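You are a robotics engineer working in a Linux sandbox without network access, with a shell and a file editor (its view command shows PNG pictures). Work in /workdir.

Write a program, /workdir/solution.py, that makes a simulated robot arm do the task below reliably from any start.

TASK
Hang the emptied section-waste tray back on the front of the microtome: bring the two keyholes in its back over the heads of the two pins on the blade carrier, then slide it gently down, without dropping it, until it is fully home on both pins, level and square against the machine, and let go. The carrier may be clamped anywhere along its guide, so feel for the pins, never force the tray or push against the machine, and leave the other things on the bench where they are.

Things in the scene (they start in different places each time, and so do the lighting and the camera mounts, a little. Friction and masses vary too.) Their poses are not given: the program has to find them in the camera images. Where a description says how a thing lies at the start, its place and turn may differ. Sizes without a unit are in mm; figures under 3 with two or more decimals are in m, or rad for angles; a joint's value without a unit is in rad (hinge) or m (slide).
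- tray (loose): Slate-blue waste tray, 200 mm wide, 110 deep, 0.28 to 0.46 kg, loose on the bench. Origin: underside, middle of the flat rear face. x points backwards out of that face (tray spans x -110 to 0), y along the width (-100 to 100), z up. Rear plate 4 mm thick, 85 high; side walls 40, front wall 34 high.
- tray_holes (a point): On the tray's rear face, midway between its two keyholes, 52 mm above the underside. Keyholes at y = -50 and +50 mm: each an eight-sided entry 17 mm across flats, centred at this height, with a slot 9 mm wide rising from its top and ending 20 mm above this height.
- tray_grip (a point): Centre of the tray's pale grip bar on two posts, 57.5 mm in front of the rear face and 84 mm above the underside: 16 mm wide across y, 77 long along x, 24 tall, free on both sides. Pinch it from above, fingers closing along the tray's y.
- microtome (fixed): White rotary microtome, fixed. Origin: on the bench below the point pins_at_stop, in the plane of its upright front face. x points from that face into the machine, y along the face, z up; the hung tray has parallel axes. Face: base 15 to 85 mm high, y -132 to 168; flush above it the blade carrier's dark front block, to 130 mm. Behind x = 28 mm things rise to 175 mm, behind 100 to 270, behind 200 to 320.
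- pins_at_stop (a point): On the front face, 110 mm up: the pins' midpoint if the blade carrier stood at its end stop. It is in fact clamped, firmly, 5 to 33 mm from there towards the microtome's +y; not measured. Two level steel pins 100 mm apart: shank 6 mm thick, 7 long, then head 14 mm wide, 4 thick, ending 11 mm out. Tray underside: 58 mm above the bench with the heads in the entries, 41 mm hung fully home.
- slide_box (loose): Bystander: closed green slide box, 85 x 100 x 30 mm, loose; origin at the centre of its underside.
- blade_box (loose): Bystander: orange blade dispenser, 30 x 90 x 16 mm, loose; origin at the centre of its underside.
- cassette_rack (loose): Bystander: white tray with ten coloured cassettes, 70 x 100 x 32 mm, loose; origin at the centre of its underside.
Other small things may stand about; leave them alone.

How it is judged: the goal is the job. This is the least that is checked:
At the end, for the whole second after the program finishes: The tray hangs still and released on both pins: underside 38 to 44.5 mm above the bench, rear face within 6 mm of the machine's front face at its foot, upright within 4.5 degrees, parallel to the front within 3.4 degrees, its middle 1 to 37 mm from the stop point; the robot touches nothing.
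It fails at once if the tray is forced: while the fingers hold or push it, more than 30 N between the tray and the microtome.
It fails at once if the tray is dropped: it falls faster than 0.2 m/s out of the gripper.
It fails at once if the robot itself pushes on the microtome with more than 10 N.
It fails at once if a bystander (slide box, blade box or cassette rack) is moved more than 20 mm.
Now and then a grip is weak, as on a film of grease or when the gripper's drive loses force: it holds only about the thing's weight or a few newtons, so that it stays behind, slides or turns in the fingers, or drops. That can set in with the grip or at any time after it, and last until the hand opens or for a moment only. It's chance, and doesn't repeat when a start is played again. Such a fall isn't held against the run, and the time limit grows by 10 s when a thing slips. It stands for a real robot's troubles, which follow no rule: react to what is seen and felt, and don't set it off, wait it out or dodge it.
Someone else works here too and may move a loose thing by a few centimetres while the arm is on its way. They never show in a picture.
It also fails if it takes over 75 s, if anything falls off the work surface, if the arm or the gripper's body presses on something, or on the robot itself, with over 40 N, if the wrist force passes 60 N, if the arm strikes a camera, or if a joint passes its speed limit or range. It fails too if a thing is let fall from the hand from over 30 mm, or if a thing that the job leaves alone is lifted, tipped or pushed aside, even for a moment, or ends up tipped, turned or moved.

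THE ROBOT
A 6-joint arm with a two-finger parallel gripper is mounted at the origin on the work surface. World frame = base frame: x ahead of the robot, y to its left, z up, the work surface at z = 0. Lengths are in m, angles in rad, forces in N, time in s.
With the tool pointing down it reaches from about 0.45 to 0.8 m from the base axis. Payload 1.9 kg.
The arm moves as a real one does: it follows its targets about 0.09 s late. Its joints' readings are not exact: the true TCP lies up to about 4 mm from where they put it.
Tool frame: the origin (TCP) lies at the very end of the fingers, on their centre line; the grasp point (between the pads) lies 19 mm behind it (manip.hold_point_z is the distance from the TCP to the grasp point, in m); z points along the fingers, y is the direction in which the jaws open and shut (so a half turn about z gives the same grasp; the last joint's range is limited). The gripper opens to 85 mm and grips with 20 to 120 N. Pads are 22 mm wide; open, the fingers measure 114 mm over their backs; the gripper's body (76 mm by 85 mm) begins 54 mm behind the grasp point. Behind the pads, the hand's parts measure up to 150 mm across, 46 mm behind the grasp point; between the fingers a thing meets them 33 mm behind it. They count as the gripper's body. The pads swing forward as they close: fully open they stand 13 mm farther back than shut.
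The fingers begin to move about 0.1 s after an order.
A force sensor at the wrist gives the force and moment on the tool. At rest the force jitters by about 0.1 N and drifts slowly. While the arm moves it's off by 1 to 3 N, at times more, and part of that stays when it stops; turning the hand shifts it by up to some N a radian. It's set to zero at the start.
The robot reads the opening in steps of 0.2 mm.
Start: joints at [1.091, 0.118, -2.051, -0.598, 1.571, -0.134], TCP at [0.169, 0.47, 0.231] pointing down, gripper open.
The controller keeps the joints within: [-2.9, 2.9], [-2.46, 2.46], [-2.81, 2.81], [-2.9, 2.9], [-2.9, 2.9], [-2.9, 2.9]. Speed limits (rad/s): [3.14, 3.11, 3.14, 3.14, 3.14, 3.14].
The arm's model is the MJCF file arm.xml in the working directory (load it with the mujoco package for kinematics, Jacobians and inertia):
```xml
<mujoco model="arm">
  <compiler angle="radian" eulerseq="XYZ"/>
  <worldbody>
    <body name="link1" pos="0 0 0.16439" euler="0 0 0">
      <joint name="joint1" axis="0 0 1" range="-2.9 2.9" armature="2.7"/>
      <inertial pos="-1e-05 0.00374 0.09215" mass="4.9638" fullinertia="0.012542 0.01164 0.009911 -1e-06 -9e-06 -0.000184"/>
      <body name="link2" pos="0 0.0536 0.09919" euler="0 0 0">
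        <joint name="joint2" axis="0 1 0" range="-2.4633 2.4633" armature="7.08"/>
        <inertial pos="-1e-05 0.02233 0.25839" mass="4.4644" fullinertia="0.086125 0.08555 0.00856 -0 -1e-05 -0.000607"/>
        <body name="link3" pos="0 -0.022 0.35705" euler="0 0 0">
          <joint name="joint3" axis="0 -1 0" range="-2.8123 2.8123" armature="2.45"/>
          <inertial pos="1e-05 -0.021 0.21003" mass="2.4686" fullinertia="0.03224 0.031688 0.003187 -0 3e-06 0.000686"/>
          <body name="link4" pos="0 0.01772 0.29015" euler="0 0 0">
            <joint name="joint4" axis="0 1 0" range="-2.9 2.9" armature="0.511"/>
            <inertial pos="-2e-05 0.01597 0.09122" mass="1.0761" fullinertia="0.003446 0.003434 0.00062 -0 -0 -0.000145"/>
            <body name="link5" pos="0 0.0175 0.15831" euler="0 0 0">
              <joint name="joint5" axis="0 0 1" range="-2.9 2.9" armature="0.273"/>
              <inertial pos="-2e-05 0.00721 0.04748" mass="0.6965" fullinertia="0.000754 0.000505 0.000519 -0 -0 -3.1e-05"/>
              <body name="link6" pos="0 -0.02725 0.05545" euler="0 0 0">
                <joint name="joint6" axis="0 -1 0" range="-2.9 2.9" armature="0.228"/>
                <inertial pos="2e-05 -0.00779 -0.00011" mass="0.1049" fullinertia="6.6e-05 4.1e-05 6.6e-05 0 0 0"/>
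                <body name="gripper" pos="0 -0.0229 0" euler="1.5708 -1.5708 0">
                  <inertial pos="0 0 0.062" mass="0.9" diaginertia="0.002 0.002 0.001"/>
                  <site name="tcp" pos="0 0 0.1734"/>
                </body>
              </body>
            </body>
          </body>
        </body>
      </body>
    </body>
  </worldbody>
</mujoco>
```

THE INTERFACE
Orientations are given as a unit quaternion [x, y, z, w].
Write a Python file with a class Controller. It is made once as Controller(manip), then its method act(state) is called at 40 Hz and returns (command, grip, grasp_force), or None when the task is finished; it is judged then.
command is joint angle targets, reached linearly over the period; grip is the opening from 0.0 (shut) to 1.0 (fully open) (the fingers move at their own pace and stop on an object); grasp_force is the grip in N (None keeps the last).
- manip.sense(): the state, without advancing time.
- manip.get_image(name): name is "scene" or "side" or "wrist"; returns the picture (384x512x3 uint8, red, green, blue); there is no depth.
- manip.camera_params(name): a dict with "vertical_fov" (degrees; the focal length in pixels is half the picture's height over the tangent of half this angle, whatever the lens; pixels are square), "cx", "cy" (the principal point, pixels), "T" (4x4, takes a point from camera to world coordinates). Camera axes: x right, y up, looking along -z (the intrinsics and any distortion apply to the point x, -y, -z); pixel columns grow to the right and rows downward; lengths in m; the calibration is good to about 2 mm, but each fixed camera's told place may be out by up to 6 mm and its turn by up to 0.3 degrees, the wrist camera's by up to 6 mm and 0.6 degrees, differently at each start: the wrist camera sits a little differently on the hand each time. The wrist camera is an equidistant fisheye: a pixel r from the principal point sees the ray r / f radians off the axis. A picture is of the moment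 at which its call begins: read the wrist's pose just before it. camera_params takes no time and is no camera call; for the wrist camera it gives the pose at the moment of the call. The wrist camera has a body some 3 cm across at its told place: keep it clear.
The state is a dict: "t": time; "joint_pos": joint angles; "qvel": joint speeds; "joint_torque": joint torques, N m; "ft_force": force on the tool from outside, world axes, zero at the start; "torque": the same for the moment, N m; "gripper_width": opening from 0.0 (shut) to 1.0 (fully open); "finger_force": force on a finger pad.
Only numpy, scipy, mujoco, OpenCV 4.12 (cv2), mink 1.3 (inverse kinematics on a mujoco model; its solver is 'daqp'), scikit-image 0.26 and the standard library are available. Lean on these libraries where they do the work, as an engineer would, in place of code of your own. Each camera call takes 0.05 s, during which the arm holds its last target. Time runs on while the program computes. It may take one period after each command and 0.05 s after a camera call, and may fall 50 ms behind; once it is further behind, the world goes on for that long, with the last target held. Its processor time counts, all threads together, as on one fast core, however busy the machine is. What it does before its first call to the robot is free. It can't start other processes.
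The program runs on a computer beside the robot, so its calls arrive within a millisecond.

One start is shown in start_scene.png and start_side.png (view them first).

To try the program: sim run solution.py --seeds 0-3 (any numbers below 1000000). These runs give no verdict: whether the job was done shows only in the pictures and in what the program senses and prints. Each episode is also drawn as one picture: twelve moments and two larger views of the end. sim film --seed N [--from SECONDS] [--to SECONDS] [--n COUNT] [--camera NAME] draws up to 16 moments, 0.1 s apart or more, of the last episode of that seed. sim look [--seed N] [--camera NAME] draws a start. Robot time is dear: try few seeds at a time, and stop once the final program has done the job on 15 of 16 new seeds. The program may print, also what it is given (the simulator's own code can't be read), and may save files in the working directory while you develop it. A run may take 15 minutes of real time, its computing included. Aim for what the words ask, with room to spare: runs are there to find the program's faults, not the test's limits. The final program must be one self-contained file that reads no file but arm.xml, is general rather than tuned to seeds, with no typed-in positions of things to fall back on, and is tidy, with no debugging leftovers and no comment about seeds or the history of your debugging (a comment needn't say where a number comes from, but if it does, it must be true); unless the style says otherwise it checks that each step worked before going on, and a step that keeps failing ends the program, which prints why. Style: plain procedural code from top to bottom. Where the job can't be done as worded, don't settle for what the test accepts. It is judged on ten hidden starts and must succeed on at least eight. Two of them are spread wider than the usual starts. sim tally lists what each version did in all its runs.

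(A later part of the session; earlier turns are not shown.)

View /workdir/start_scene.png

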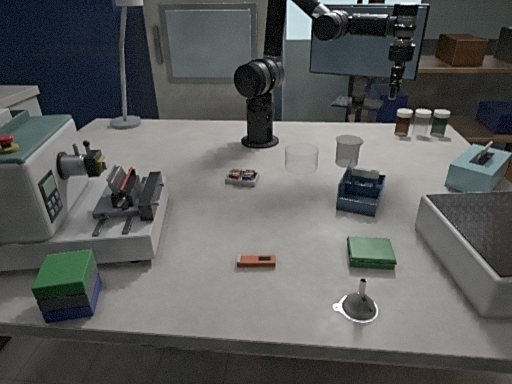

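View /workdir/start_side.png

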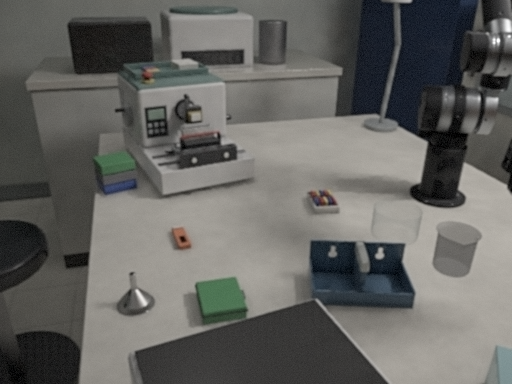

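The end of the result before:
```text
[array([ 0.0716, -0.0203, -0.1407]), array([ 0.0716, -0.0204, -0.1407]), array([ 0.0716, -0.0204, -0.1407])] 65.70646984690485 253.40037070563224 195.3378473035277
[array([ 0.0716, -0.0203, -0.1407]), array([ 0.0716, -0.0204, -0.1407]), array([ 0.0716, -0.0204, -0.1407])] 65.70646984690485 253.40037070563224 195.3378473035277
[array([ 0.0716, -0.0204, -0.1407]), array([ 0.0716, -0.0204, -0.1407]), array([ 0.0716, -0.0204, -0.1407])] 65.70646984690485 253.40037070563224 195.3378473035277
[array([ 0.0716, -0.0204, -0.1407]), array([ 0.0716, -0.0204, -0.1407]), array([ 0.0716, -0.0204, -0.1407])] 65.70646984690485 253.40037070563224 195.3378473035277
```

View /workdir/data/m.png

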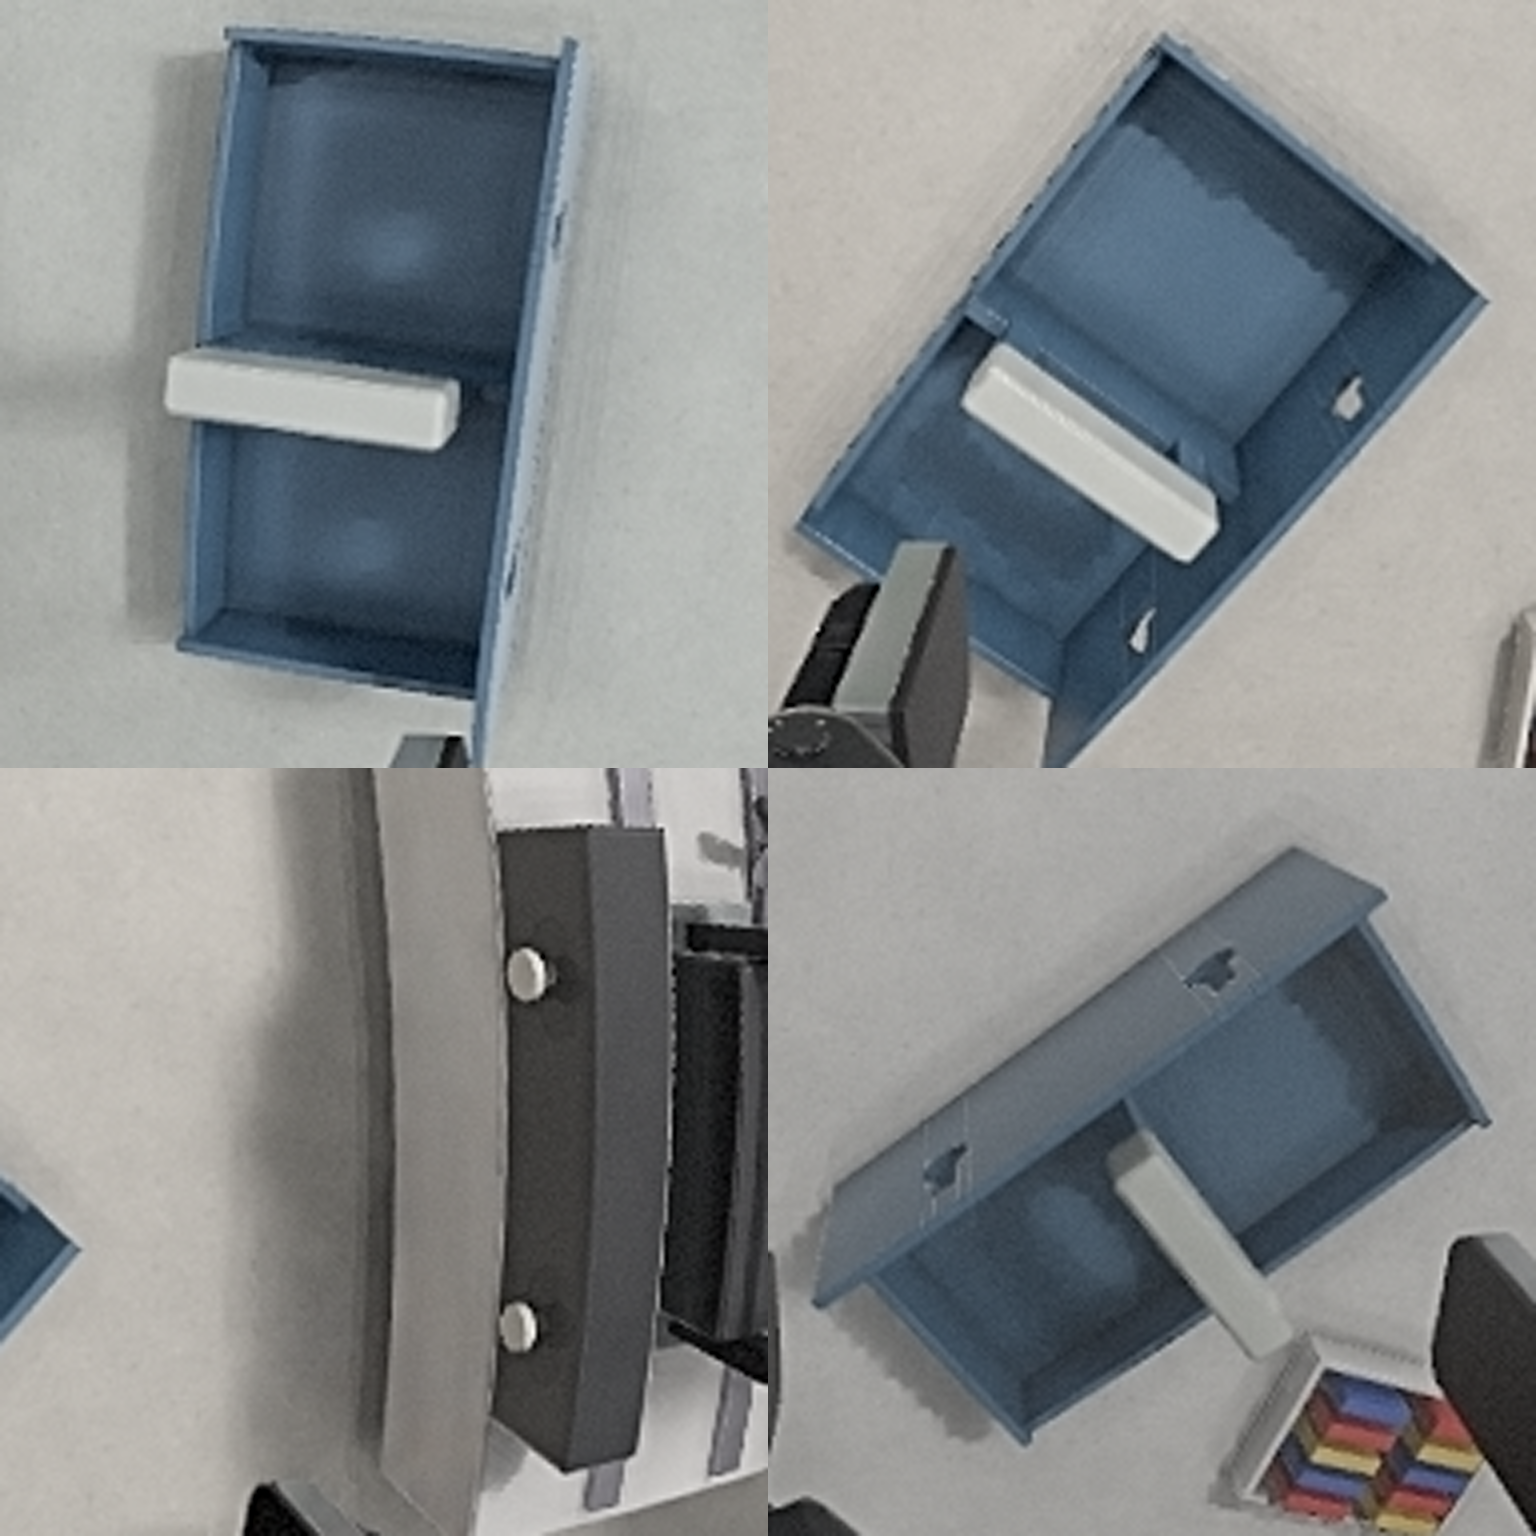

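```bash
cd /workdir; python -c "
import pickle,glob,cv2,numpy as np
np.set_printoptions(precision=1,suppress=True)
R=[pickle.load(open(f,'rb')) for f in sorted(glob.glob('data/s1_*'))]
def bp(r,u,v,z):
  p=r['p']; f=192/np.tan(np.radians(p['vertical_fov']/2)); x=(u-p['cx'])/f;y=(v-p['cy'])/f; th=np.hypot(x,y)
  d=p['T'][:3,:3]@np.array([x/th*np.sin(th),-y/th*np.sin(th),-np.cos(th)]); o=p['T'][:3,3]; return 1000*(o+d*(z-o[2])/d[2])
r=R[3][2]
c=lambda a,b,z: bp(r,320+a/4-.375,70+(b-768)/4-.375,z)
for a in [(525,975,.11),(517,1327,.11),(587,826,.13),(663,828,.13),(568,1472,.13),(635,1457,.13),(497,830,.085),(493,1420,.085)]: print(a,c(*a))
r=R[1][4]
for a in [(1287-1024,595-384,.11),(1385-1024,604-384,.11),(1247-1024,588-384,.13),(1428-1024,606-384,.13),(1250-1024,556-384,.13),(1431-1024,574-384,.13)]: print(a,bp(r,*a))
def z(im,x,y,w=128,h=96,k=6): return cv2.resize(im[y:y+h,x:x+w],None,fx=k,fy=k,interpolation=cv2.INTER_CUBIC)
a=np.hstack([z(R[0][1]['img'],180,100),z(R[1][1]['img'],220,110)])
b=np.hstack([z(R[2][1]['img'],160,100),z(R[3][1]['img'],180,120)])
cv2.imwrite('data/m.png',np.vstack([a,b])[...,::-1])
"
```

View /workdir/data/m.png

```text
(525, 975, 0.11) [624.2   3.6 110. ]
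(517, 1327, 0.11) [522.6 -10.1 110. ]
(587, 826, 0.13) [665.9  -1.1 130. ]
(663, 828, 0.13) [670.4 -30.9 130. ]
(568, 1472, 0.13) [483.5 -27.1 130. ]
(635, 1457, 0.13) [486.3 -55.8 130. ]
(497, 830, 0.085) [666.6  -2.5  85. ]
(493, 1420, 0.085) [481.7 -28.5  85. ]
(263, 211, 0.11) [540.  -53.6 110. ]
(361, 220, 0.11) [435.6 -42.8 110. ]
(223, 204, 0.13) [577.7 -67.4 130. ]
(404, 222, 0.13) [393.9 -47.1 130. ]
(226, 172, 0.13) [574.2 -97.6 130. ]
(407, 190, 0.13) [396.1 -81.4 130. ]
```

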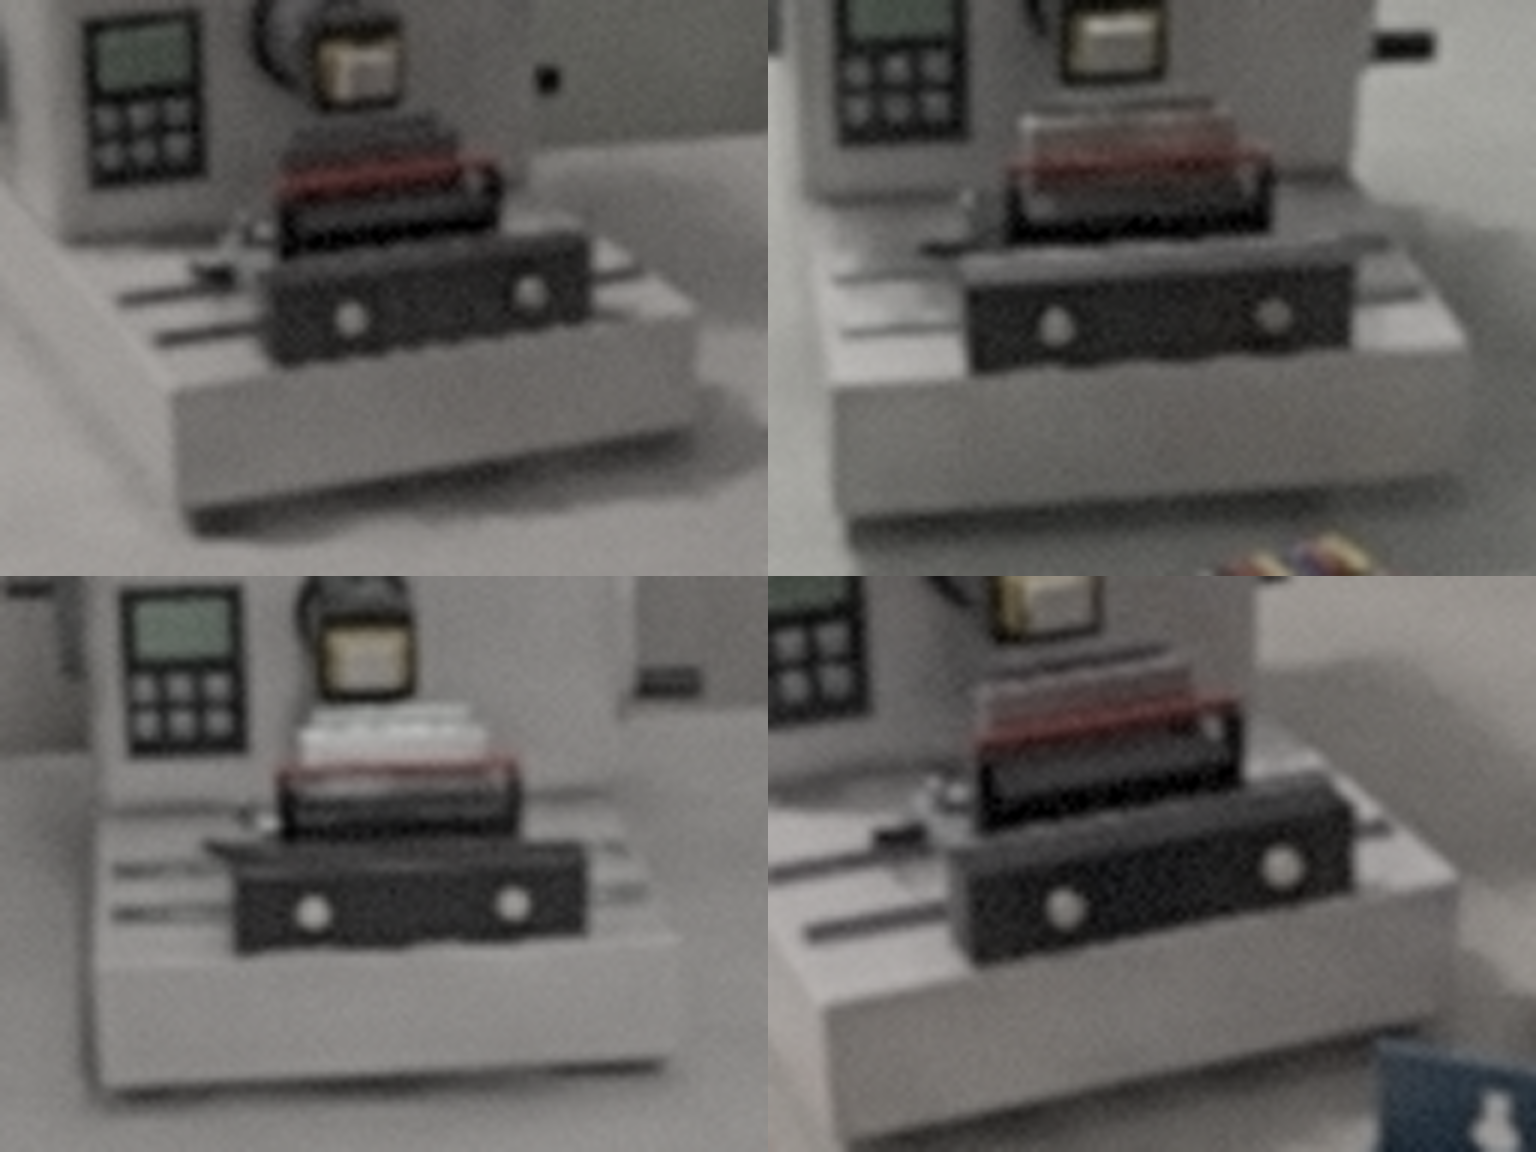

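```bash
cd /workdir; cat > vis.py <<'E'
import itertools
from types import SimpleNamespace

import cv2
import mink
import mujoco
import numpy as np
from scipy.ndimage import map_coordinates
from scipy.optimize import least_squares
from scipy.spatial.transform import Rotation
from skimage.feature import peak_local_max

cv2.setNumThreads(1)
MM = 1e-3
DEG = np.pi / 180


# ---------------------------------------------------------------- poses (4x4 matrices)

def pose(position=(0, 0, 0), rotvec=(0, 0, 0)):
    T = np.eye(4)
    T[:3, :3] = Rotation.from_rotvec(rotvec).as_matrix()
    T[:3, 3] = position
    return T


def shift(x=0.0, y=0.0, z=0.0):
    """A translation given in mm."""
    return pose(np.array([x, y, z]) * MM)


def level_pose(x, y, z, yaw):
    return pose((x, y, z), (0, 0, yaw))


def yaw_of(T):
    return np.arctan2(T[1, 0], T[0, 0])


def tilt_of(T):
    return np.arccos(np.clip(T[2, 2], -1, 1))


def wrap(angle):
    return (angle + np.pi) % (2 * np.pi) - np.pi


def inv(T):
    return np.linalg.inv(T)


def apply(T, points):
    return points @ T[:3, :3].T + T[:3, 3]


def difference(A, B):
    """Translation and rotation vector that take pose A to pose B, in A's axes."""
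    D = inv(A) @ B
    return np.r_[D[:3, 3], Rotation.from_matrix(D[:3, :3]).as_rotvec()]


def nudged(T, delta):
    return T @ pose(delta[:3], delta[3:])


def sigmas(mm, degrees):
    return np.r_[np.broadcast_to(mm, 3) * MM, np.broadcast_to(degrees, 3) * DEG]


# ---------------------------------------------------------------- shapes (corners of convex solids)

def box(x, y, z):
    return np.array(list(itertools.product(x, y, z)), float) * MM


def pin_head(y):
    angles = np.linspace(0, 2 * np.pi, 16, endpoint=False)
    return np.array([(x, y + 7 * np.cos(a), 7 * np.sin(a)) for x in (-11, -7) for a in angles]) * MM


# The tray, in its own frame.
TRAY_BODY = [box((-110, 0), (-100, 100), (0, 34)), box((-4, 0), (-100, 100), (0, 85)),
             box((-110, 0), (-100, -97), (0, 40)), box((-110, 0), (97, 100), (0, 40))]
TRAY_BAR = np.vstack([box((-96, -19), (-6.5, 6.5), (73.5, 94.5)), box((-94.5, -20.5), (-8, 8), (73.5, 94.5)),
                      box((-94.5, -20.5), (-6.5, 6.5), (72, 96))])
TRAY_MIDDLE = np.array([-45, 0, 30]) * MM
# The carrier frame: the microtome's axes, on the front face midway between the pins.
PIN_HEIGHT = 110 * MM
BLOCK = box((0, 28), (-90, 90), (-25, 20))
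PIN_HEADS = [pin_head(-50), pin_head(50)]
# Each entry: a solid whose outline shows, and the solids that can cover that outline.
TRAY_SHAPE = [(s, [o for o in TRAY_BODY if o is not s] + [TRAY_BAR]) for s in TRAY_BODY] + [(TRAY_BAR, [])]
CARRIER_SHAPE = [(BLOCK, PIN_HEADS)] + [(head, []) for head in PIN_HEADS]


def hand_solids(opening):
    """Generous outline of the gripper in the tool frame, for an opening in mm."""
    half = opening / 2
    back = -13 * (opening / 85) ** 2
    solids = [box((-40, 40), (-48, 48), (-110, -75))]
    for side in (-1, 1):
        solids.append(box((-14, 14), (side * (half - 3), side * (half + 19)), (-45 + back, 3 + back)))
        solids.append(np.vstack([box((-22, 22), (side * (half - 6), side * (half + 38)), (-50, -35 + back)),
                                 box((-22, 22), (0, side * 75), (-95, -75))]))
    return solids


# ---------------------------------------------------------------- cameras

def make_view(image, params, fisheye):
    focal = image.shape[0] / 2 / np.tan(params["vertical_fov"] * DEG / 2)
    return SimpleNamespace(image=image, focal=focal, centre=np.array([params["cx"], params["cy"]]),
                           T=np.array(params["T"]), fisheye=fisheye, covers=[])


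def project(view, points):
    """Pixels of points given in the camera's frame."""
    xy, depth = points[..., :2] * (1, -1), -points[..., 2:]
    if not view.fisheye:
        return view.centre + view.focal * xy / depth
    radius = np.linalg.norm(xy, axis=-1, keepdims=True) + 1e-12
    return view.centre + view.focal * xy / radius * np.arctan2(radius, depth)


def on_plane(view, pixels, height):
    """World points at a given height that are seen at the pixels."""
    xy = (np.atleast_2d(pixels) - view.centre) / view.focal
    if view.fisheye:
        angle = np.linalg.norm(xy, axis=1, keepdims=True) + 1e-12
        xy = xy * np.tan(angle) / angle
    rays = np.c_[xy[:, 0], -xy[:, 1], -np.ones(len(xy))] @ view.T[:3, :3].T
    return view.T[:3, 3] + rays * (height - view.T[2, 3]) / np.minimum(rays[:, 2:], -1e-3)


def sample(picture, pixels):
    return map_coordinates(picture, [pixels[..., 1], pixels[..., 0]], order=1, mode="nearest")


def flat(points):
    """Pinhole coordinates of camera-frame points; straight edges stay straight in them."""
    return points[:, :2] / np.maximum(-points[:, 2:], 5 * MM)


def hull_of(points):
    return cv2.convexHull(flat(points).astype(np.float32), returnPoints=False).ravel()


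def covered(points, solid, margin):
    """Which camera-frame points are seen within a solid's outline, grown by a margin."""
    corners = flat(solid)[hull_of(solid)]
    along = np.roll(corners, -1, axis=0) - corners
    outward = np.c_[along[:, 1], -along[:, 0]] / (np.linalg.norm(along, axis=1, keepdims=True) + 1e-12)
    return np.all(flat(points) @ outward.T - np.sum(corners * outward, axis=1) < margin, axis=1)


# ---------------------------------------------------------------- rough search

def blue_mask(view):
    """Pixels of the tray's colour, after balancing the white on the bench."""
    rgb = cv2.GaussianBlur(view.image, (0, 0), 1.0).astype(np.float32)
    some = rgb[::8, ::8].reshape(-1, 3)
    white = np.median(some[some.sum(axis=1) >= np.percentile(some.sum(axis=1), 65)], axis=0)
    r, g, b = cv2.split(rgb * (white.mean() / white))
    mask = (b - r > 0.035 * (r + g + b) + 3) & (g - r > 0.22 * (b - r)) & (g - r < 0.75 * (b - r))
    return cv2.morphologyEx(mask.astype(np.uint8), cv2.MORPH_OPEN, np.ones((3, 3), np.uint8))


def draw_tray(view, tray):
    canvas = np.zeros(view.image.shape[:2], np.uint8)
    T = inv(view.T) @ tray
    solids = [(apply(T, s), 1) for s in TRAY_BODY] + [(apply(T, TRAY_BAR), 0)] + [(s, 0) for s in view.covers]
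    for corners, value in solids:
        cv2.fillConvexPoly(canvas, np.round(project(view, corners[hull_of(corners)])).astype(np.int32), value)
    return canvas


def centroid(mask):
    m = cv2.moments(mask, True)
    return np.array([m["m10"], m["m01"]]) / max(m["m00"], 1)


def search_tray(view, height=0.0):
    """Best level tray pose for a blue patch within reach, and its overlap (0 to 1) with that patch."""
    count, labels, stats, centres = cv2.connectedComponentsWithStats(
        cv2.dilate(mask := blue_mask(view), np.ones((5, 5), np.uint8)))
    best, best_overlap = None, 0.0
    for i in range(1, count):
        spot = on_plane(view, centres[i], height + TRAY_MIDDLE[2])[0]
        area = stats[i, cv2.CC_STAT_AREA] * np.sum((spot - view.T[:3, 3]) ** 2) / view.focal ** 2
        if not (0.25 < np.hypot(*spot[:2]) < 0.95 and 0.007 < area < 0.05):
            continue
        patch = mask * (labels == i)
        spot = on_plane(view, centroid(patch), height + TRAY_MIDDLE[2])[0]
        for yaw in np.arange(0, 360, 10) * DEG:
            tray = level_pose(*spot, yaw) @ pose(-TRAY_MIDDLE)
            for _ in range(2):
                tray[:3, 3] += spot - on_plane(view, centroid(draw_tray(view, tray)), spot[2])[0]
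            drawn = draw_tray(view, tray)
            overlap = cv2.countNonZero(drawn & patch) / cv2.countNonZero(drawn | patch)
            if overlap > best_overlap:
                best, best_overlap = tray, overlap
    return best, best_overlap


def face_pattern():
    """Points of the carrier frame with their brightness: dark block, light base and pin heads."""
    dark = [(0, y, z) for y in (-83, -72, -25, 0, 25, 72, 83) for z in (-19, -3, 13)]
    light = [(0, y, z) for y in (-83, -50, 0, 50, 83) for z in (-32, -50)]
    light += [(8, y, -25) for y in (-99, -106, 99, 106)]
    light += [(-11, y + dy, dz) for y in (-50, 50) for dy, dz in ((0, 0), (2, 0), (-2, 0), (0, 2), (0, -2))]
    return np.array(dark + light) * MM, np.r_[np.zeros(len(dark)), np.ones(len(light))]


def best_face(view, candidates):
    """The (x, y, yaw) candidate that looks most like the carrier, as a pose, and its correlation."""
    points, shade = face_pattern()
    x, y, yaw = np.array(candidates).T[:, :, None]
    world = np.stack(np.broadcast_arrays(x + np.cos(yaw) * points[:, 0] - np.sin(yaw) * points[:, 1],
                                         y + np.sin(yaw) * points[:, 0] + np.cos(yaw) * points[:, 1],
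                                         PIN_HEIGHT + points[:, 2]), axis=-1)
    grey = np.log(cv2.GaussianBlur(view.image, (0, 0), 0.8).mean(axis=2) + 20)
    seen = sample(grey, project(view, apply(inv(view.T), world)))
    seen -= seen.mean(axis=1, keepdims=True)
    score = seen @ (shade - shade.mean()) / (len(shade) * shade.std() * (seen.std(axis=1) + 0.03))
    k = np.argmax(score)
    return level_pose(x[k, 0], y[k, 0], PIN_HEIGHT, yaw[k, 0]), score[k]


def search_carrier_near(view, guess, reach, turn):
    steps = np.linspace(-1, 1, 25)
    return best_face(view, list(itertools.product(guess[0, 3] + reach * steps, guess[1, 3] + reach * steps,
                                                  yaw_of(guess) + turn * steps[::3])))


def search_carrier(view):
    """Find the carrier in a fixed camera's picture from pairs of bright spots 100 mm apart."""
    grey = np.log(view.image.mean(axis=2) + 20)
    spots = cv2.GaussianBlur(grey, (0, 0), 1.3) - cv2.GaussianBlur(grey, (0, 0), 3.0)
    points = on_plane(view, peak_local_max(spots, 3, num_peaks=300)[:, ::-1], PIN_HEIGHT)[:, :2]
    candidates = []
    for a, b in itertools.combinations(points[np.linalg.norm(points, axis=1) < 1.0], 2):
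        if abs(np.hypot(*(b - a)) - 100 * MM) < 15 * MM:
            inward = np.array([b[1] - a[1], a[0] - b[0]]) / np.hypot(*(b - a))
            inward *= np.sign(inward @ (a - view.T[:2, 3]))
            candidates.append((*((a + b) / 2 + 11 * MM * inward), np.arctan2(inward[1], inward[0])))
    if not candidates:
        return None, 0.0
    return search_carrier_near(view, best_face(view, candidates)[0], 12 * MM, 8 * DEG)


# ---------------------------------------------------------------- outline fit

def outline(view, shape, T):
    """Visible outline points of a shape at camera-frame pose T: model points, pixels, outward normals."""
    points, tangents = [], []
    for solid, covers in shape:
        corners = solid[hull_of(apply(T, solid))]
        along = np.roll(corners, -1, axis=0) - corners
        ends = project(view, apply(T, corners))
        counts = np.round(np.linalg.norm(np.roll(ends, -1, axis=0) - ends, axis=1) / 4).astype(int)
        edge = np.repeat(np.arange(len(corners)), counts)
        share = np.concatenate([(np.arange(n) + 0.5) / max(n, 1) for n in counts])
        p = corners[edge] + share[:, None] * along[edge]
        keep = np.ones(len(p), bool)
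        for cover in covers:
            keep &= ~covered(apply(T, p), apply(T, cover), -0.002)
        for cover in view.covers:
            keep &= ~covered(apply(T, p), cover, 0.01)
        points.append(p[keep])
        tangents.append(along[edge][keep])
    points, tangents = np.vstack(points), np.vstack(tangents)
    pixels = project(view, apply(T, points))
    direction = project(view, apply(T, points + 1e-3 * tangents)) - pixels
    normals = np.c_[-direction[:, 1], direction[:, 0]] / np.linalg.norm(direction, axis=1, keepdims=True)
    inside = np.all((pixels > 4) & (pixels < np.array(view.image.shape[1::-1]) - 5), axis=1)
    return points[inside], pixels[inside], normals[inside]


def find_edges(channels, pixels, normals, reach):
    """Offset (pixels) along each normal to the strongest nearby edge, and whether there is one."""
    steps = np.arange(-reach - 1, reach + 1.1, 0.5)
    line = pixels[:, None] + steps[:, None] * normals[:, None]
    profiles = np.array([sample(c, line) for c in channels])
    strength = np.linalg.norm(profiles[..., 2:] - profiles[..., :-2], axis=0)
    steps = steps[1:-1]
    peak = (strength[:, 1:-1] >= strength[:, :-2]) & (strength[:, 1:-1] >= strength[:, 2:])
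    merit = peak * strength[:, 1:-1] * np.exp(-0.5 * (steps[1:-1] / reach) ** 2)
    k, rows = np.argmax(merit, axis=1) + 1, np.arange(len(pixels))
    before, top, after = (strength[rows, k + i] for i in (-1, 0, 1))
    fraction = np.clip(0.5 * (before - after) / np.minimum(before - 2 * top + after, -1e-6), -1, 1)
    return steps[k] + 0.5 * fraction, merit.max(axis=1) > 5


def fit_outline(view, shape, guess, spread, reaches=(12, 8, 5, 3, 2)):
    """Fit a shape's outline to the picture, starting from a world pose believed to within `spread`.

    Returns the pose, the share of the outline that lies on an edge, and the fit's information matrix."""
    r, g, b = cv2.split(cv2.GaussianBlur(view.image.astype(np.float32), (0, 0), 0.7))
    channels = [(r + g + b) / 3, 1.5 * (b - r)]
    start = inv(view.T) @ guess
    delta = np.zeros(6)
    for reach in reaches:
        points, pixels, normals = outline(view, shape, nudged(start, delta))
        if len(points) < 30:
            return guess, 0.0, np.zeros((6, 6))
        offsets, found = find_edges(channels, pixels, normals, reach)
        edges = pixels + offsets[:, None] * normals

        def misfit(d):
            error = np.sum((project(view, apply(nudged(start, d), points)) - edges) * normals, axis=1)
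            return np.r_[error[found], d / spread]

        fit = least_squares(misfit, delta, loss="cauchy", f_scale=reach / 4, x_scale=sigmas(1, 0.5), max_nfev=6)
        delta = fit.x
    return nudged(guess, delta), np.sum(np.abs(fit.fun[:-6]) < 1) / len(points), fit.jac[:-6].T @ fit.jac[:-6]
E
cat > dbg.py <<'E'
from vis import *
import pickle,glob,time
np.set_printoptions(precision=2,suppress=True,linewidth=160)
def mk(r,opening=85):
    v=make_view(r['img'],r['p'],r['name']=='wrist')
    if v.fisheye: v.covers=[apply(inv(v.T)@r['tcp'],s) for s in hand_solids(r.get('w',opening))]; v.tcp=r['tcp']
    return v
def ov(v,items,k=2):
    im=cv2.resize(v.image,None,fx=k,fy=k,interpolation=cv2.INTER_CUBIC)
    for shape,T in items:
        _,px,n=outline(v,shape,inv(v.T)@T)
        for p in px: cv2.circle(im,tuple(np.round(((p+.5)*k-.5)*16).astype(int)),10,(255,0,0),-1,cv2.LINE_AA,4)
    for c in v.covers:
        h=c[hull_of(c)]; pts=np.vstack([np.linspace(a,b,8) for a,b in zip(h,np.roll(h,-1,0))])
        cv2.polylines(im,[(project(v,pts)*k).astype(np.int32)],True,(0,255,0))
    return im
def s(T): return np.r_[T[:3,3]*1000,Rotation.from_matrix(T[:3,:3]).as_euler('xyz',degrees=True)]
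def grid(ims,c,name='data/m.png'):
    while len(ims)%c: ims.append(ims[0]*0)
    cv2.imwrite(name,np.vstack([np.hstack(ims[i:i+c]) for i in range(0,len(ims),c)])[...,::-1])
E
cat > t1.py <<'E'
from dbg import *
ims=[]
for f in sorted(glob.glob('data/s1_*')):
    R=pickle.load(open(f,'rb')); print(f)
    for i in (0,1,2):
        v=mk(R[i]); t=time.time(); T,o=search_tray(v); print(R[i]['name'],s(T),round(o,2),round(time.time()-t,2))
    t=time.time(); T,sh,H=fit_outline(v,TRAY_SHAPE,T,sigmas(10,(2,2,10))); print('fit',s(T),sh,time.time()-t,np.sqrt(np.diag(inv(H)))/sigmas(1,1))
    t=time.time(); C,sc=search_carrier(mk(R[1])); print('carrier',s(C),sc,time.time()-t)
    C,sc=search_carrier_near(v,C,.036,8*DEG); print(s(C),sc)
    C,sh,H=fit_outline(v,CARRIER_SHAPE,C,sigmas(10,(1,1,10))); print(s(C),sh)
    ims.append(ov(v,[(TRAY_SHAPE,T),(CARRIER_SHAPE,C)]))
grid(ims,2)
E
python t1.py
```

View /workdir/data/m.png

```text
data/s1_0_2614.pkl
scene [510.91 183.34   0.     0.     0.    40.  ] 0.86 0.37
side [514.71 179.98   0.     0.     0.    40.  ] 0.87 0.18
wrist [ 386.24  134.85    0.      0.      0.   -160.  ] 0.38 0.26
fit [ 405.6   117.01   19.25    0.83   -3.78 -153.47] 0.375 0.16633224487304688 [1.01 1.07 4.48 0.91 1.11 0.55]
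carrier [ 531.85 -281.17  110.      0.      0.    -81.13] 0.907060307249186 0.4225790500640869
[ 546.85 -245.17  110.      0.      0.    -79.13] 0.09942584551251854
[ 546.85 -245.17  110.      0.      0.    -79.13] 0.0
data/s1_1_2612.pkl
scene [ 572.73  256.17    0.      0.      0.   -100.  ] 0.87 0.44
side [ 562.82  256.08    0.      0.      0.   -100.  ] 0.86 0.21
wrist [ 563.79  259.83    0.      0.      0.   -100.  ] 0.94 0.27
fit [564.93 263.05 -16.13   0.96   4.63 -98.75] 0.8666666666666667 0.17745661735534668 [0.25 0.43 1.17 0.42 0.44 0.15]
carrier [491.3  -61.18 110.     0.     0.   -95.81] 0.8862200589723679 0.3776397705078125
[494.3  -58.18 110.     0.     0.   -97.81] 0.7738274152626978
[492.17 -52.04 118.8   -0.24  -0.1  -97.66] 0.9772727272727273
data/s1_2_2613.pkl
scene [646.32 202.32   0.     0.     0.   -50.  ] 0.86 0.58
side [648.1  202.38   0.     0.     0.   -50.  ] 0.84 0.22
wrist [657.07 198.16   0.     0.     0.   -50.  ] 0.93 0.32
fit [655.87 197.07  -0.32  -1.63  -1.4  -48.67] 0.8594594594594595 0.15046477317810059 [0.82 0.36 1.23 0.26 0.65 0.18]
carrier [ 605.73 -247.42  110.      0.      0.    -94.24] 0.9301103703769336 0.3335096836090088
[ 614.73 -283.42  110.      0.      0.   -102.24] 0.17686428682049027
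[ 614.73 -283.42  110.      0.      0.   -102.24] 0.0
data/s1_3_5506.pkl
scene [ 444.21  171.77    0.      0.      0.   -120.  ] 0.85 0.34
side [ 439.82  167.55    0.      0.      0.   -130.  ] 0.89 0.18
wrist [ 422.86  212.81    0.      0.      0.   -160.  ] 0.42 0.31
fit [ 422.42  216.22    0.02   -4.37    1.93 -159.48] 0.1702127659574468 0.15042376518249512 [ 5.65  5.88 27.9   5.48  1.88  2.12]
carrier [577.8  -11.   110.     0.     0.   -80.73] 0.9244032711189678 0.3043398857116699
[571.8  -14.   110.     0.     0.   -82.73] 0.887870645988858
[575.64  -5.29 120.3    0.32  -3.03 -82.13] 0.9433962264150944
```

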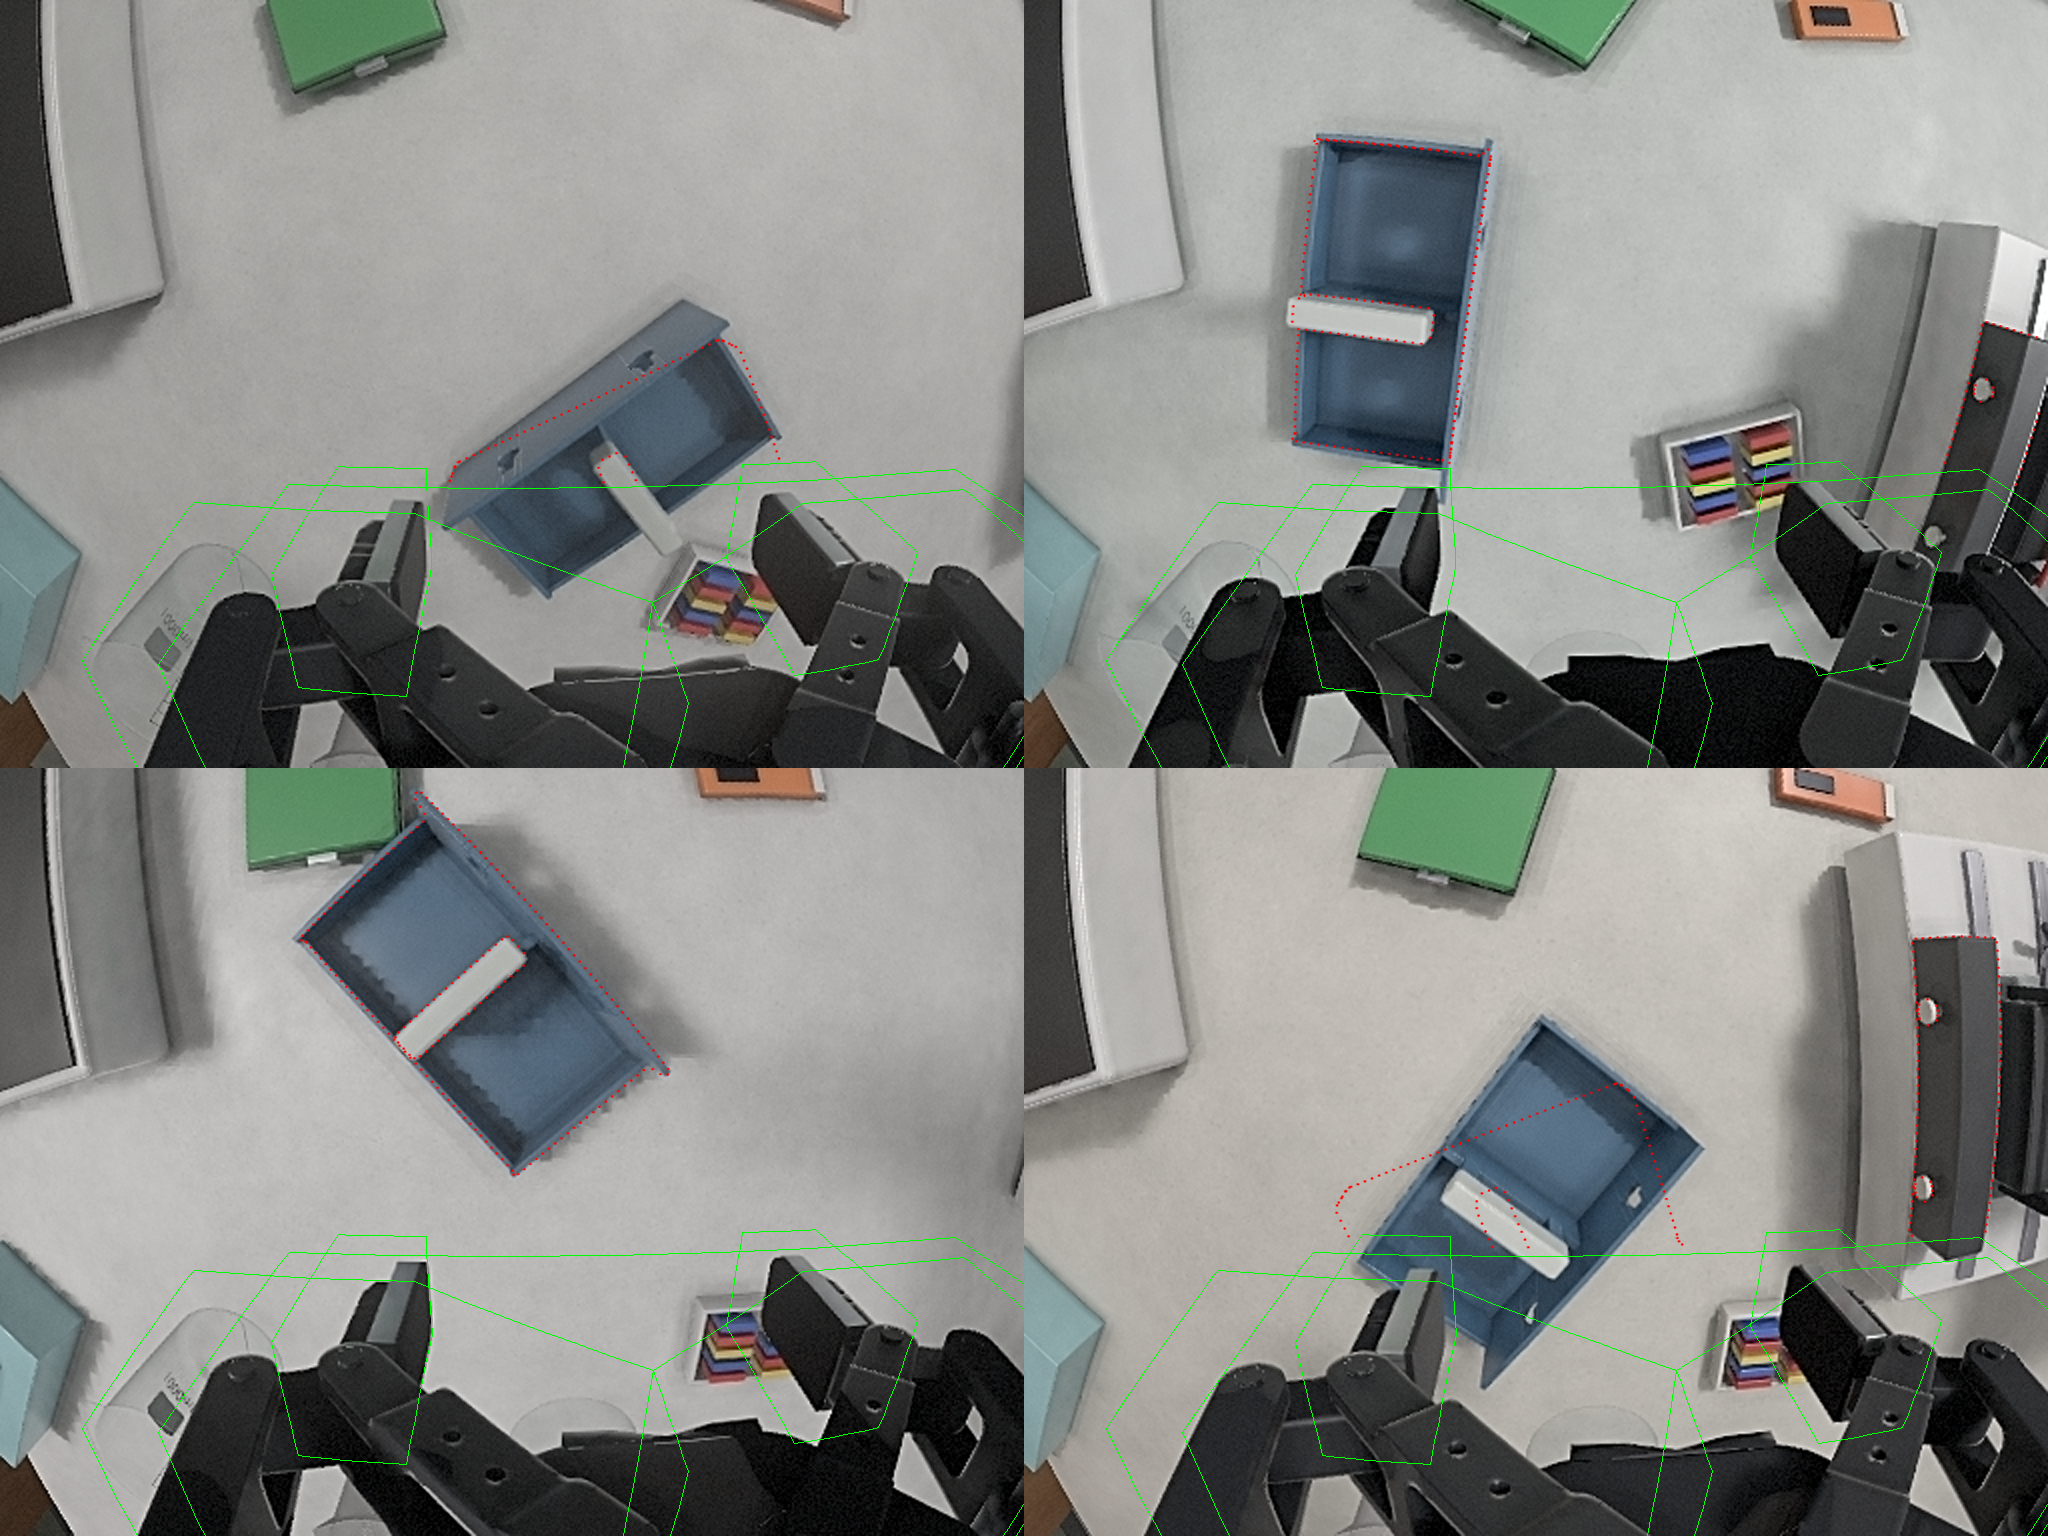

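```bash
cd /workdir; python - <<'E'
s=open('vis.py').read()
s=s.replace('''    solids = [box((-40, 40), (-48, 48), (-110, -75))]''','''    solids = [box((-24, 24), (-48, 48), (-110, -68))]''')
s=s.replace('''box((-22, 22), (side * (half - 6), side * (half + 38)), (-50, -35 + back)),
                                 box((-22, 22), (0, side * 75), (-95, -75))''','''box((-18, 18), (side * (half - 2), side * (half + 36)), (-50, -37 + back)),
                                 box((-21, 21), (0, side * 70), (-95, -85))''')
s=s.replace('''def find_edges(channels, pixels, normals, reach):''','''def find_edges(channels, pixels, normals, reach):''')
s=s.replace('''    strength = np.linalg.norm(profiles[..., 2:] - profiles[..., :-2], axis=0)
''','''    slopes = profiles[..., 2:] - profiles[..., :-2]
    strength = np.linalg.norm(slopes, axis=0) if len(channels)>1 else slopes[0]
''')
open('vis.py','w').write(s)
E
cat > mot.py <<'E'
from vis import *
import pickle,os
M=mujoco.MjModel.from_xml_path('arm.xml'); cfg=mink.Configuration(M)
task=mink.FrameTask('tcp','site',1.0,1.0)
def fk(q):
    cfg.update(q); return cfg.get_transform_frame_to_world('tcp','site').as_matrix()
def ik(T,q):
    cfg.update(q); task.set_target(mink.SE3.from_matrix(T))
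    for _ in range(30):
        cfg.integrate_inplace(mink.solve_ik(cfg,[task],1.0,'daqp',1e-8),1.0)
        if np.linalg.norm(task.compute_error(cfg))<1e-6: break
    return cfg.q.copy()
def down(p,yaw): return level_pose(*p,yaw)@pose(rotvec=(np.pi,0,0))
class Controller:
    def __init__(s, manip):
        s.m=manip; s.g=s.run(); s.rec=[]; s.grip=1
    def snap(s,n,tag=''):
        st=s.m.sense(); p=s.m.camera_params(n); r=dict(name=n,tag=tag,q=st['joint_pos'],tcp=fk(st['joint_pos']),p=p,w=st['gripper_width']*85,st=st,img=s.m.get_image(n)); s.rec.append(r)
        v=make_view(r['img'],p,n=='wrist')
        if v.fisheye: v.covers=[apply(inv(v.T)@r['tcp'],x) for x in hand_solids(r['w'])]
        return v
    def go(s,p,yaw,hold=14,v=0.25):
        az=np.arctan2(p[1],p[0]); yaw=az-np.clip(wrap(az-yaw),-2.7,2.7)
        tgt=np.r_[p,yaw]; d=tgt-s.cur; n=int(40*max(0.6,np.linalg.norm(d[:3])/v,(abs(d[3])+.5*np.linalg.norm(d[:3]))/1.25))
        for i in range(1,n+1):
            u=i/n; u=u**3*(10-15*u+6*u*u); x=s.cur+d*u; s.q=ik(down(x[:3],x[3]),s.q); yield s.q,s.grip,60
        s.cur=tgt
        for i in range(hold): yield s.q,s.grip,60
    def run(s):
        s.q=q=s.m.sense()['joint_pos']
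        s.cur=np.r_[fk(q)[:3,3],q[0]-q[5]]
        a=s.snap('scene'); b=s.snap('side')
        T,_=search_tray(b); C,_=search_carrier(b); cy=yaw_of(C)
        for p,dy in [((-125,20,100),0),((-70,20,60),0),((-120,-60,70),90),((-80,-60,100),90),((-20,-20,100),180),((-40,-20,90),180),((-120,60,70),-90)]:
            yield from s.go(apply(C,np.array(p)*MM),cy+dy*DEG); s.snap('wrist','C')
        T,_=search_tray(s.snap('side'))
        G=apply(T,np.array([-.0575,0,.084])); ty=yaw_of(T)
        if abs(wrap(np.arctan2(G[1],G[0])-ty))>2.6: flip=np.pi
        else: flip=0
        yield from s.go(np.r_[G[:2],.21],ty+flip); v=s.snap('wrist','T')
        T,_=search_tray(v); T,_,_=fit_outline(v,TRAY_SHAPE,T,sigmas(10,(2,2,10)))
        G=apply(T,np.array([-.0575,0,.084])); ty=yaw_of(T)
        yield from s.go(np.r_[G[:2],.14],ty+flip); v=s.snap('wrist','T')
        T,_,_=fit_outline(v,TRAY_SHAPE,T,sigmas(10,(2,2,10)))
        G=apply(T,np.array([-.0575,0,.084])); ty=yaw_of(T)
        yield from s.go(np.r_[G[:2],.063],ty+flip,v=.08); v=s.snap('wrist','T')
        s.grip=0
        for i in range(50):
            yield s.q,0,60
            st=s.m.sense()
            if i%4==0: print(i,round(st['gripper_width']*85,1),round(st['finger_force'],1),st['ft_force'].round(1),st['torque'].round(2))
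        s.snap('wrist','H')
        yield from s.go(np.r_[G[:2],.121],ty+flip,v=.06); s.snap('wrist','H')
        st=s.m.sense(); print(st['ft_force'].round(1),st['torque'].round(3),ty+flip,flip)
        yield from s.go(apply(C,np.array([-150,0,11])*MM),cy+flip); s.snap('wrist','HC')
        st=s.m.sense(); print(st['ft_force'].round(1),st['torque'].round(3))
        yield from s.go(apply(C,np.array([-105,0,11])*MM),cy+flip); s.snap('wrist','HC')
        pickle.dump(s.rec,open(f'data/s2_{os.getpid()}.pkl','wb'))
    def act(s,st):
        return next(s.g,None)
E
python - <<'E'
open('probe2.py','w').write(open('vis.py').read()+open('mot.py').read().replace('from vis import *',''))
E
sim run probe2.py --seeds 12,22 || sim run probe2.py --seeds 21-22; ls data
```

```text
seed 12: ran (23.84 s, 0.19 s of it while the program computed)
  peaks (forces smoothed over 0.04 s; joint_speed as a share of its limit): {'wrist_N': 5.16, 'joint_speed': 0.79}
  printed:
    0 85.1 0.0 [-0.3  0.1 -0.2] [-0.   -0.01  0.  ]
    4 82.6 0.0 [-0.3  0.  -0.3] [ 0.   -0.01 -0.01]
    8 69.4 0.0 [-0.4  0.1 -0.2] [-0.   -0.01  0.  ]
    12 55.1 0.0 [-0.4  0.1 -0.2] [-0.01 -0.01  0.  ]
    16 39.8 0.0 [-0.4  0.1 -0.2] [-0.01 -0.01 -0.  ]
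    20 24.2 0.0 [-0.3  0.1 -0.2] [-0.   -0.01  0.  ]
    24 15.3 59.9 [-1.6  0.7  2.5] [ 0.04  0.06 -0.02]
    28 15.3 59.8 [-1.3  0.8  2.2] [ 0.05 -0.   -0.02]
    32 15.3 59.8 [-1.4  0.8  2. ] [ 0.04 -0.01 -0.01]
    36 15.3 59.8 [-1.3  0.8  2.1] [ 0.05 -0.01 -0.02]
    40 15.3 59.8 [-1.4  0.8  2.1] [ 0.05 -0.01 -0.02]
    44 15.3 59.8 [-1.4  0.8  2.2] [ 0.04 -0.01 -0.02]
    48 15.3 59.8 [-1.4  0.8  2.2] [ 0.05 -0.   -0.02]
    [-0.1  0.4 -4.2] [ 0.017 -0.019  0.017] -1.722886598757591 0
    [-0.1  0.2 -4.2] [ 0.012 -0.006  0.006]
seed 22: ran (25.87 s, 0.09 s of it while the program computed)
  peaks (forces smoothed over 0.04 s; joint_speed as a share of its limit): {'wrist_N': 4.24, 'joint_speed': 0.76}
  printed:
    0 85.1 0.0 [ 0.1 -0.1 -0. ] [-0.  0.  0.]
    4 82.6 0.0 [ 0.3 -0.1 -0.1] [-0.01 -0.   -0.01]
    8 69.4 0.0 [ 0.2 -0.1 -0.1] [-0.01 -0.01 -0.01]
    12 55.1 0.0 [-0.1  0.1  0.2] [-0.01  0.01  0.01]
    16 39.8 0.0 [-0.2  0.1 -0.2] [0. 0. 0.]
    20 24.2 0.0 [-0.2  0.  -0.1] [-0.    0.01  0.01]
    24 15.3 60.1 [-0.9 -0.5  2.8] [-0.22  0.1   0.02]
    28 15.3 60.0 [-0.2 -0.4  1. ] [-0.21 -0.01  0.  ]
    32 15.3 60.0 [-0.2 -0.3  1. ] [-0.21 -0.01 -0.  ]
    36 15.3 60.0 [-0.2 -0.4  0.9] [-0.21 -0.01  0.  ]
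    40 15.3 60.1 [-0.4 -0.2  1. ] [-0.2  -0.01  0.  ]
    44 15.3 60.0 [-0.3 -0.3  1. ] [-0.21 -0.    0.01]
    48 15.3 60.0 [-0.4 -0.4  0.9] [-0.21 -0.01  0.01]
    [-0.2  0.1 -2.8] [-0.004  0.03   0.005] 0.5119915155419872 0
    [-0.2  0.4 -3.1] [ 0.036 -0.004  0.014]
seed 12 drawn, picture: /workdir/pics/film_7_12.png
seed 22 drawn, picture: /workdir/pics/film_7_22.png
2 run
m.png
m0.png
m1.png
p0_scene.png
p0_side.png
p0_wrist.png
s1_0_2614.pkl
s1_1_2612.pkl
s1_2_2613.pkl
s1_3_5506.pkl
s2_6572.pkl
s2_6573.pkl
```

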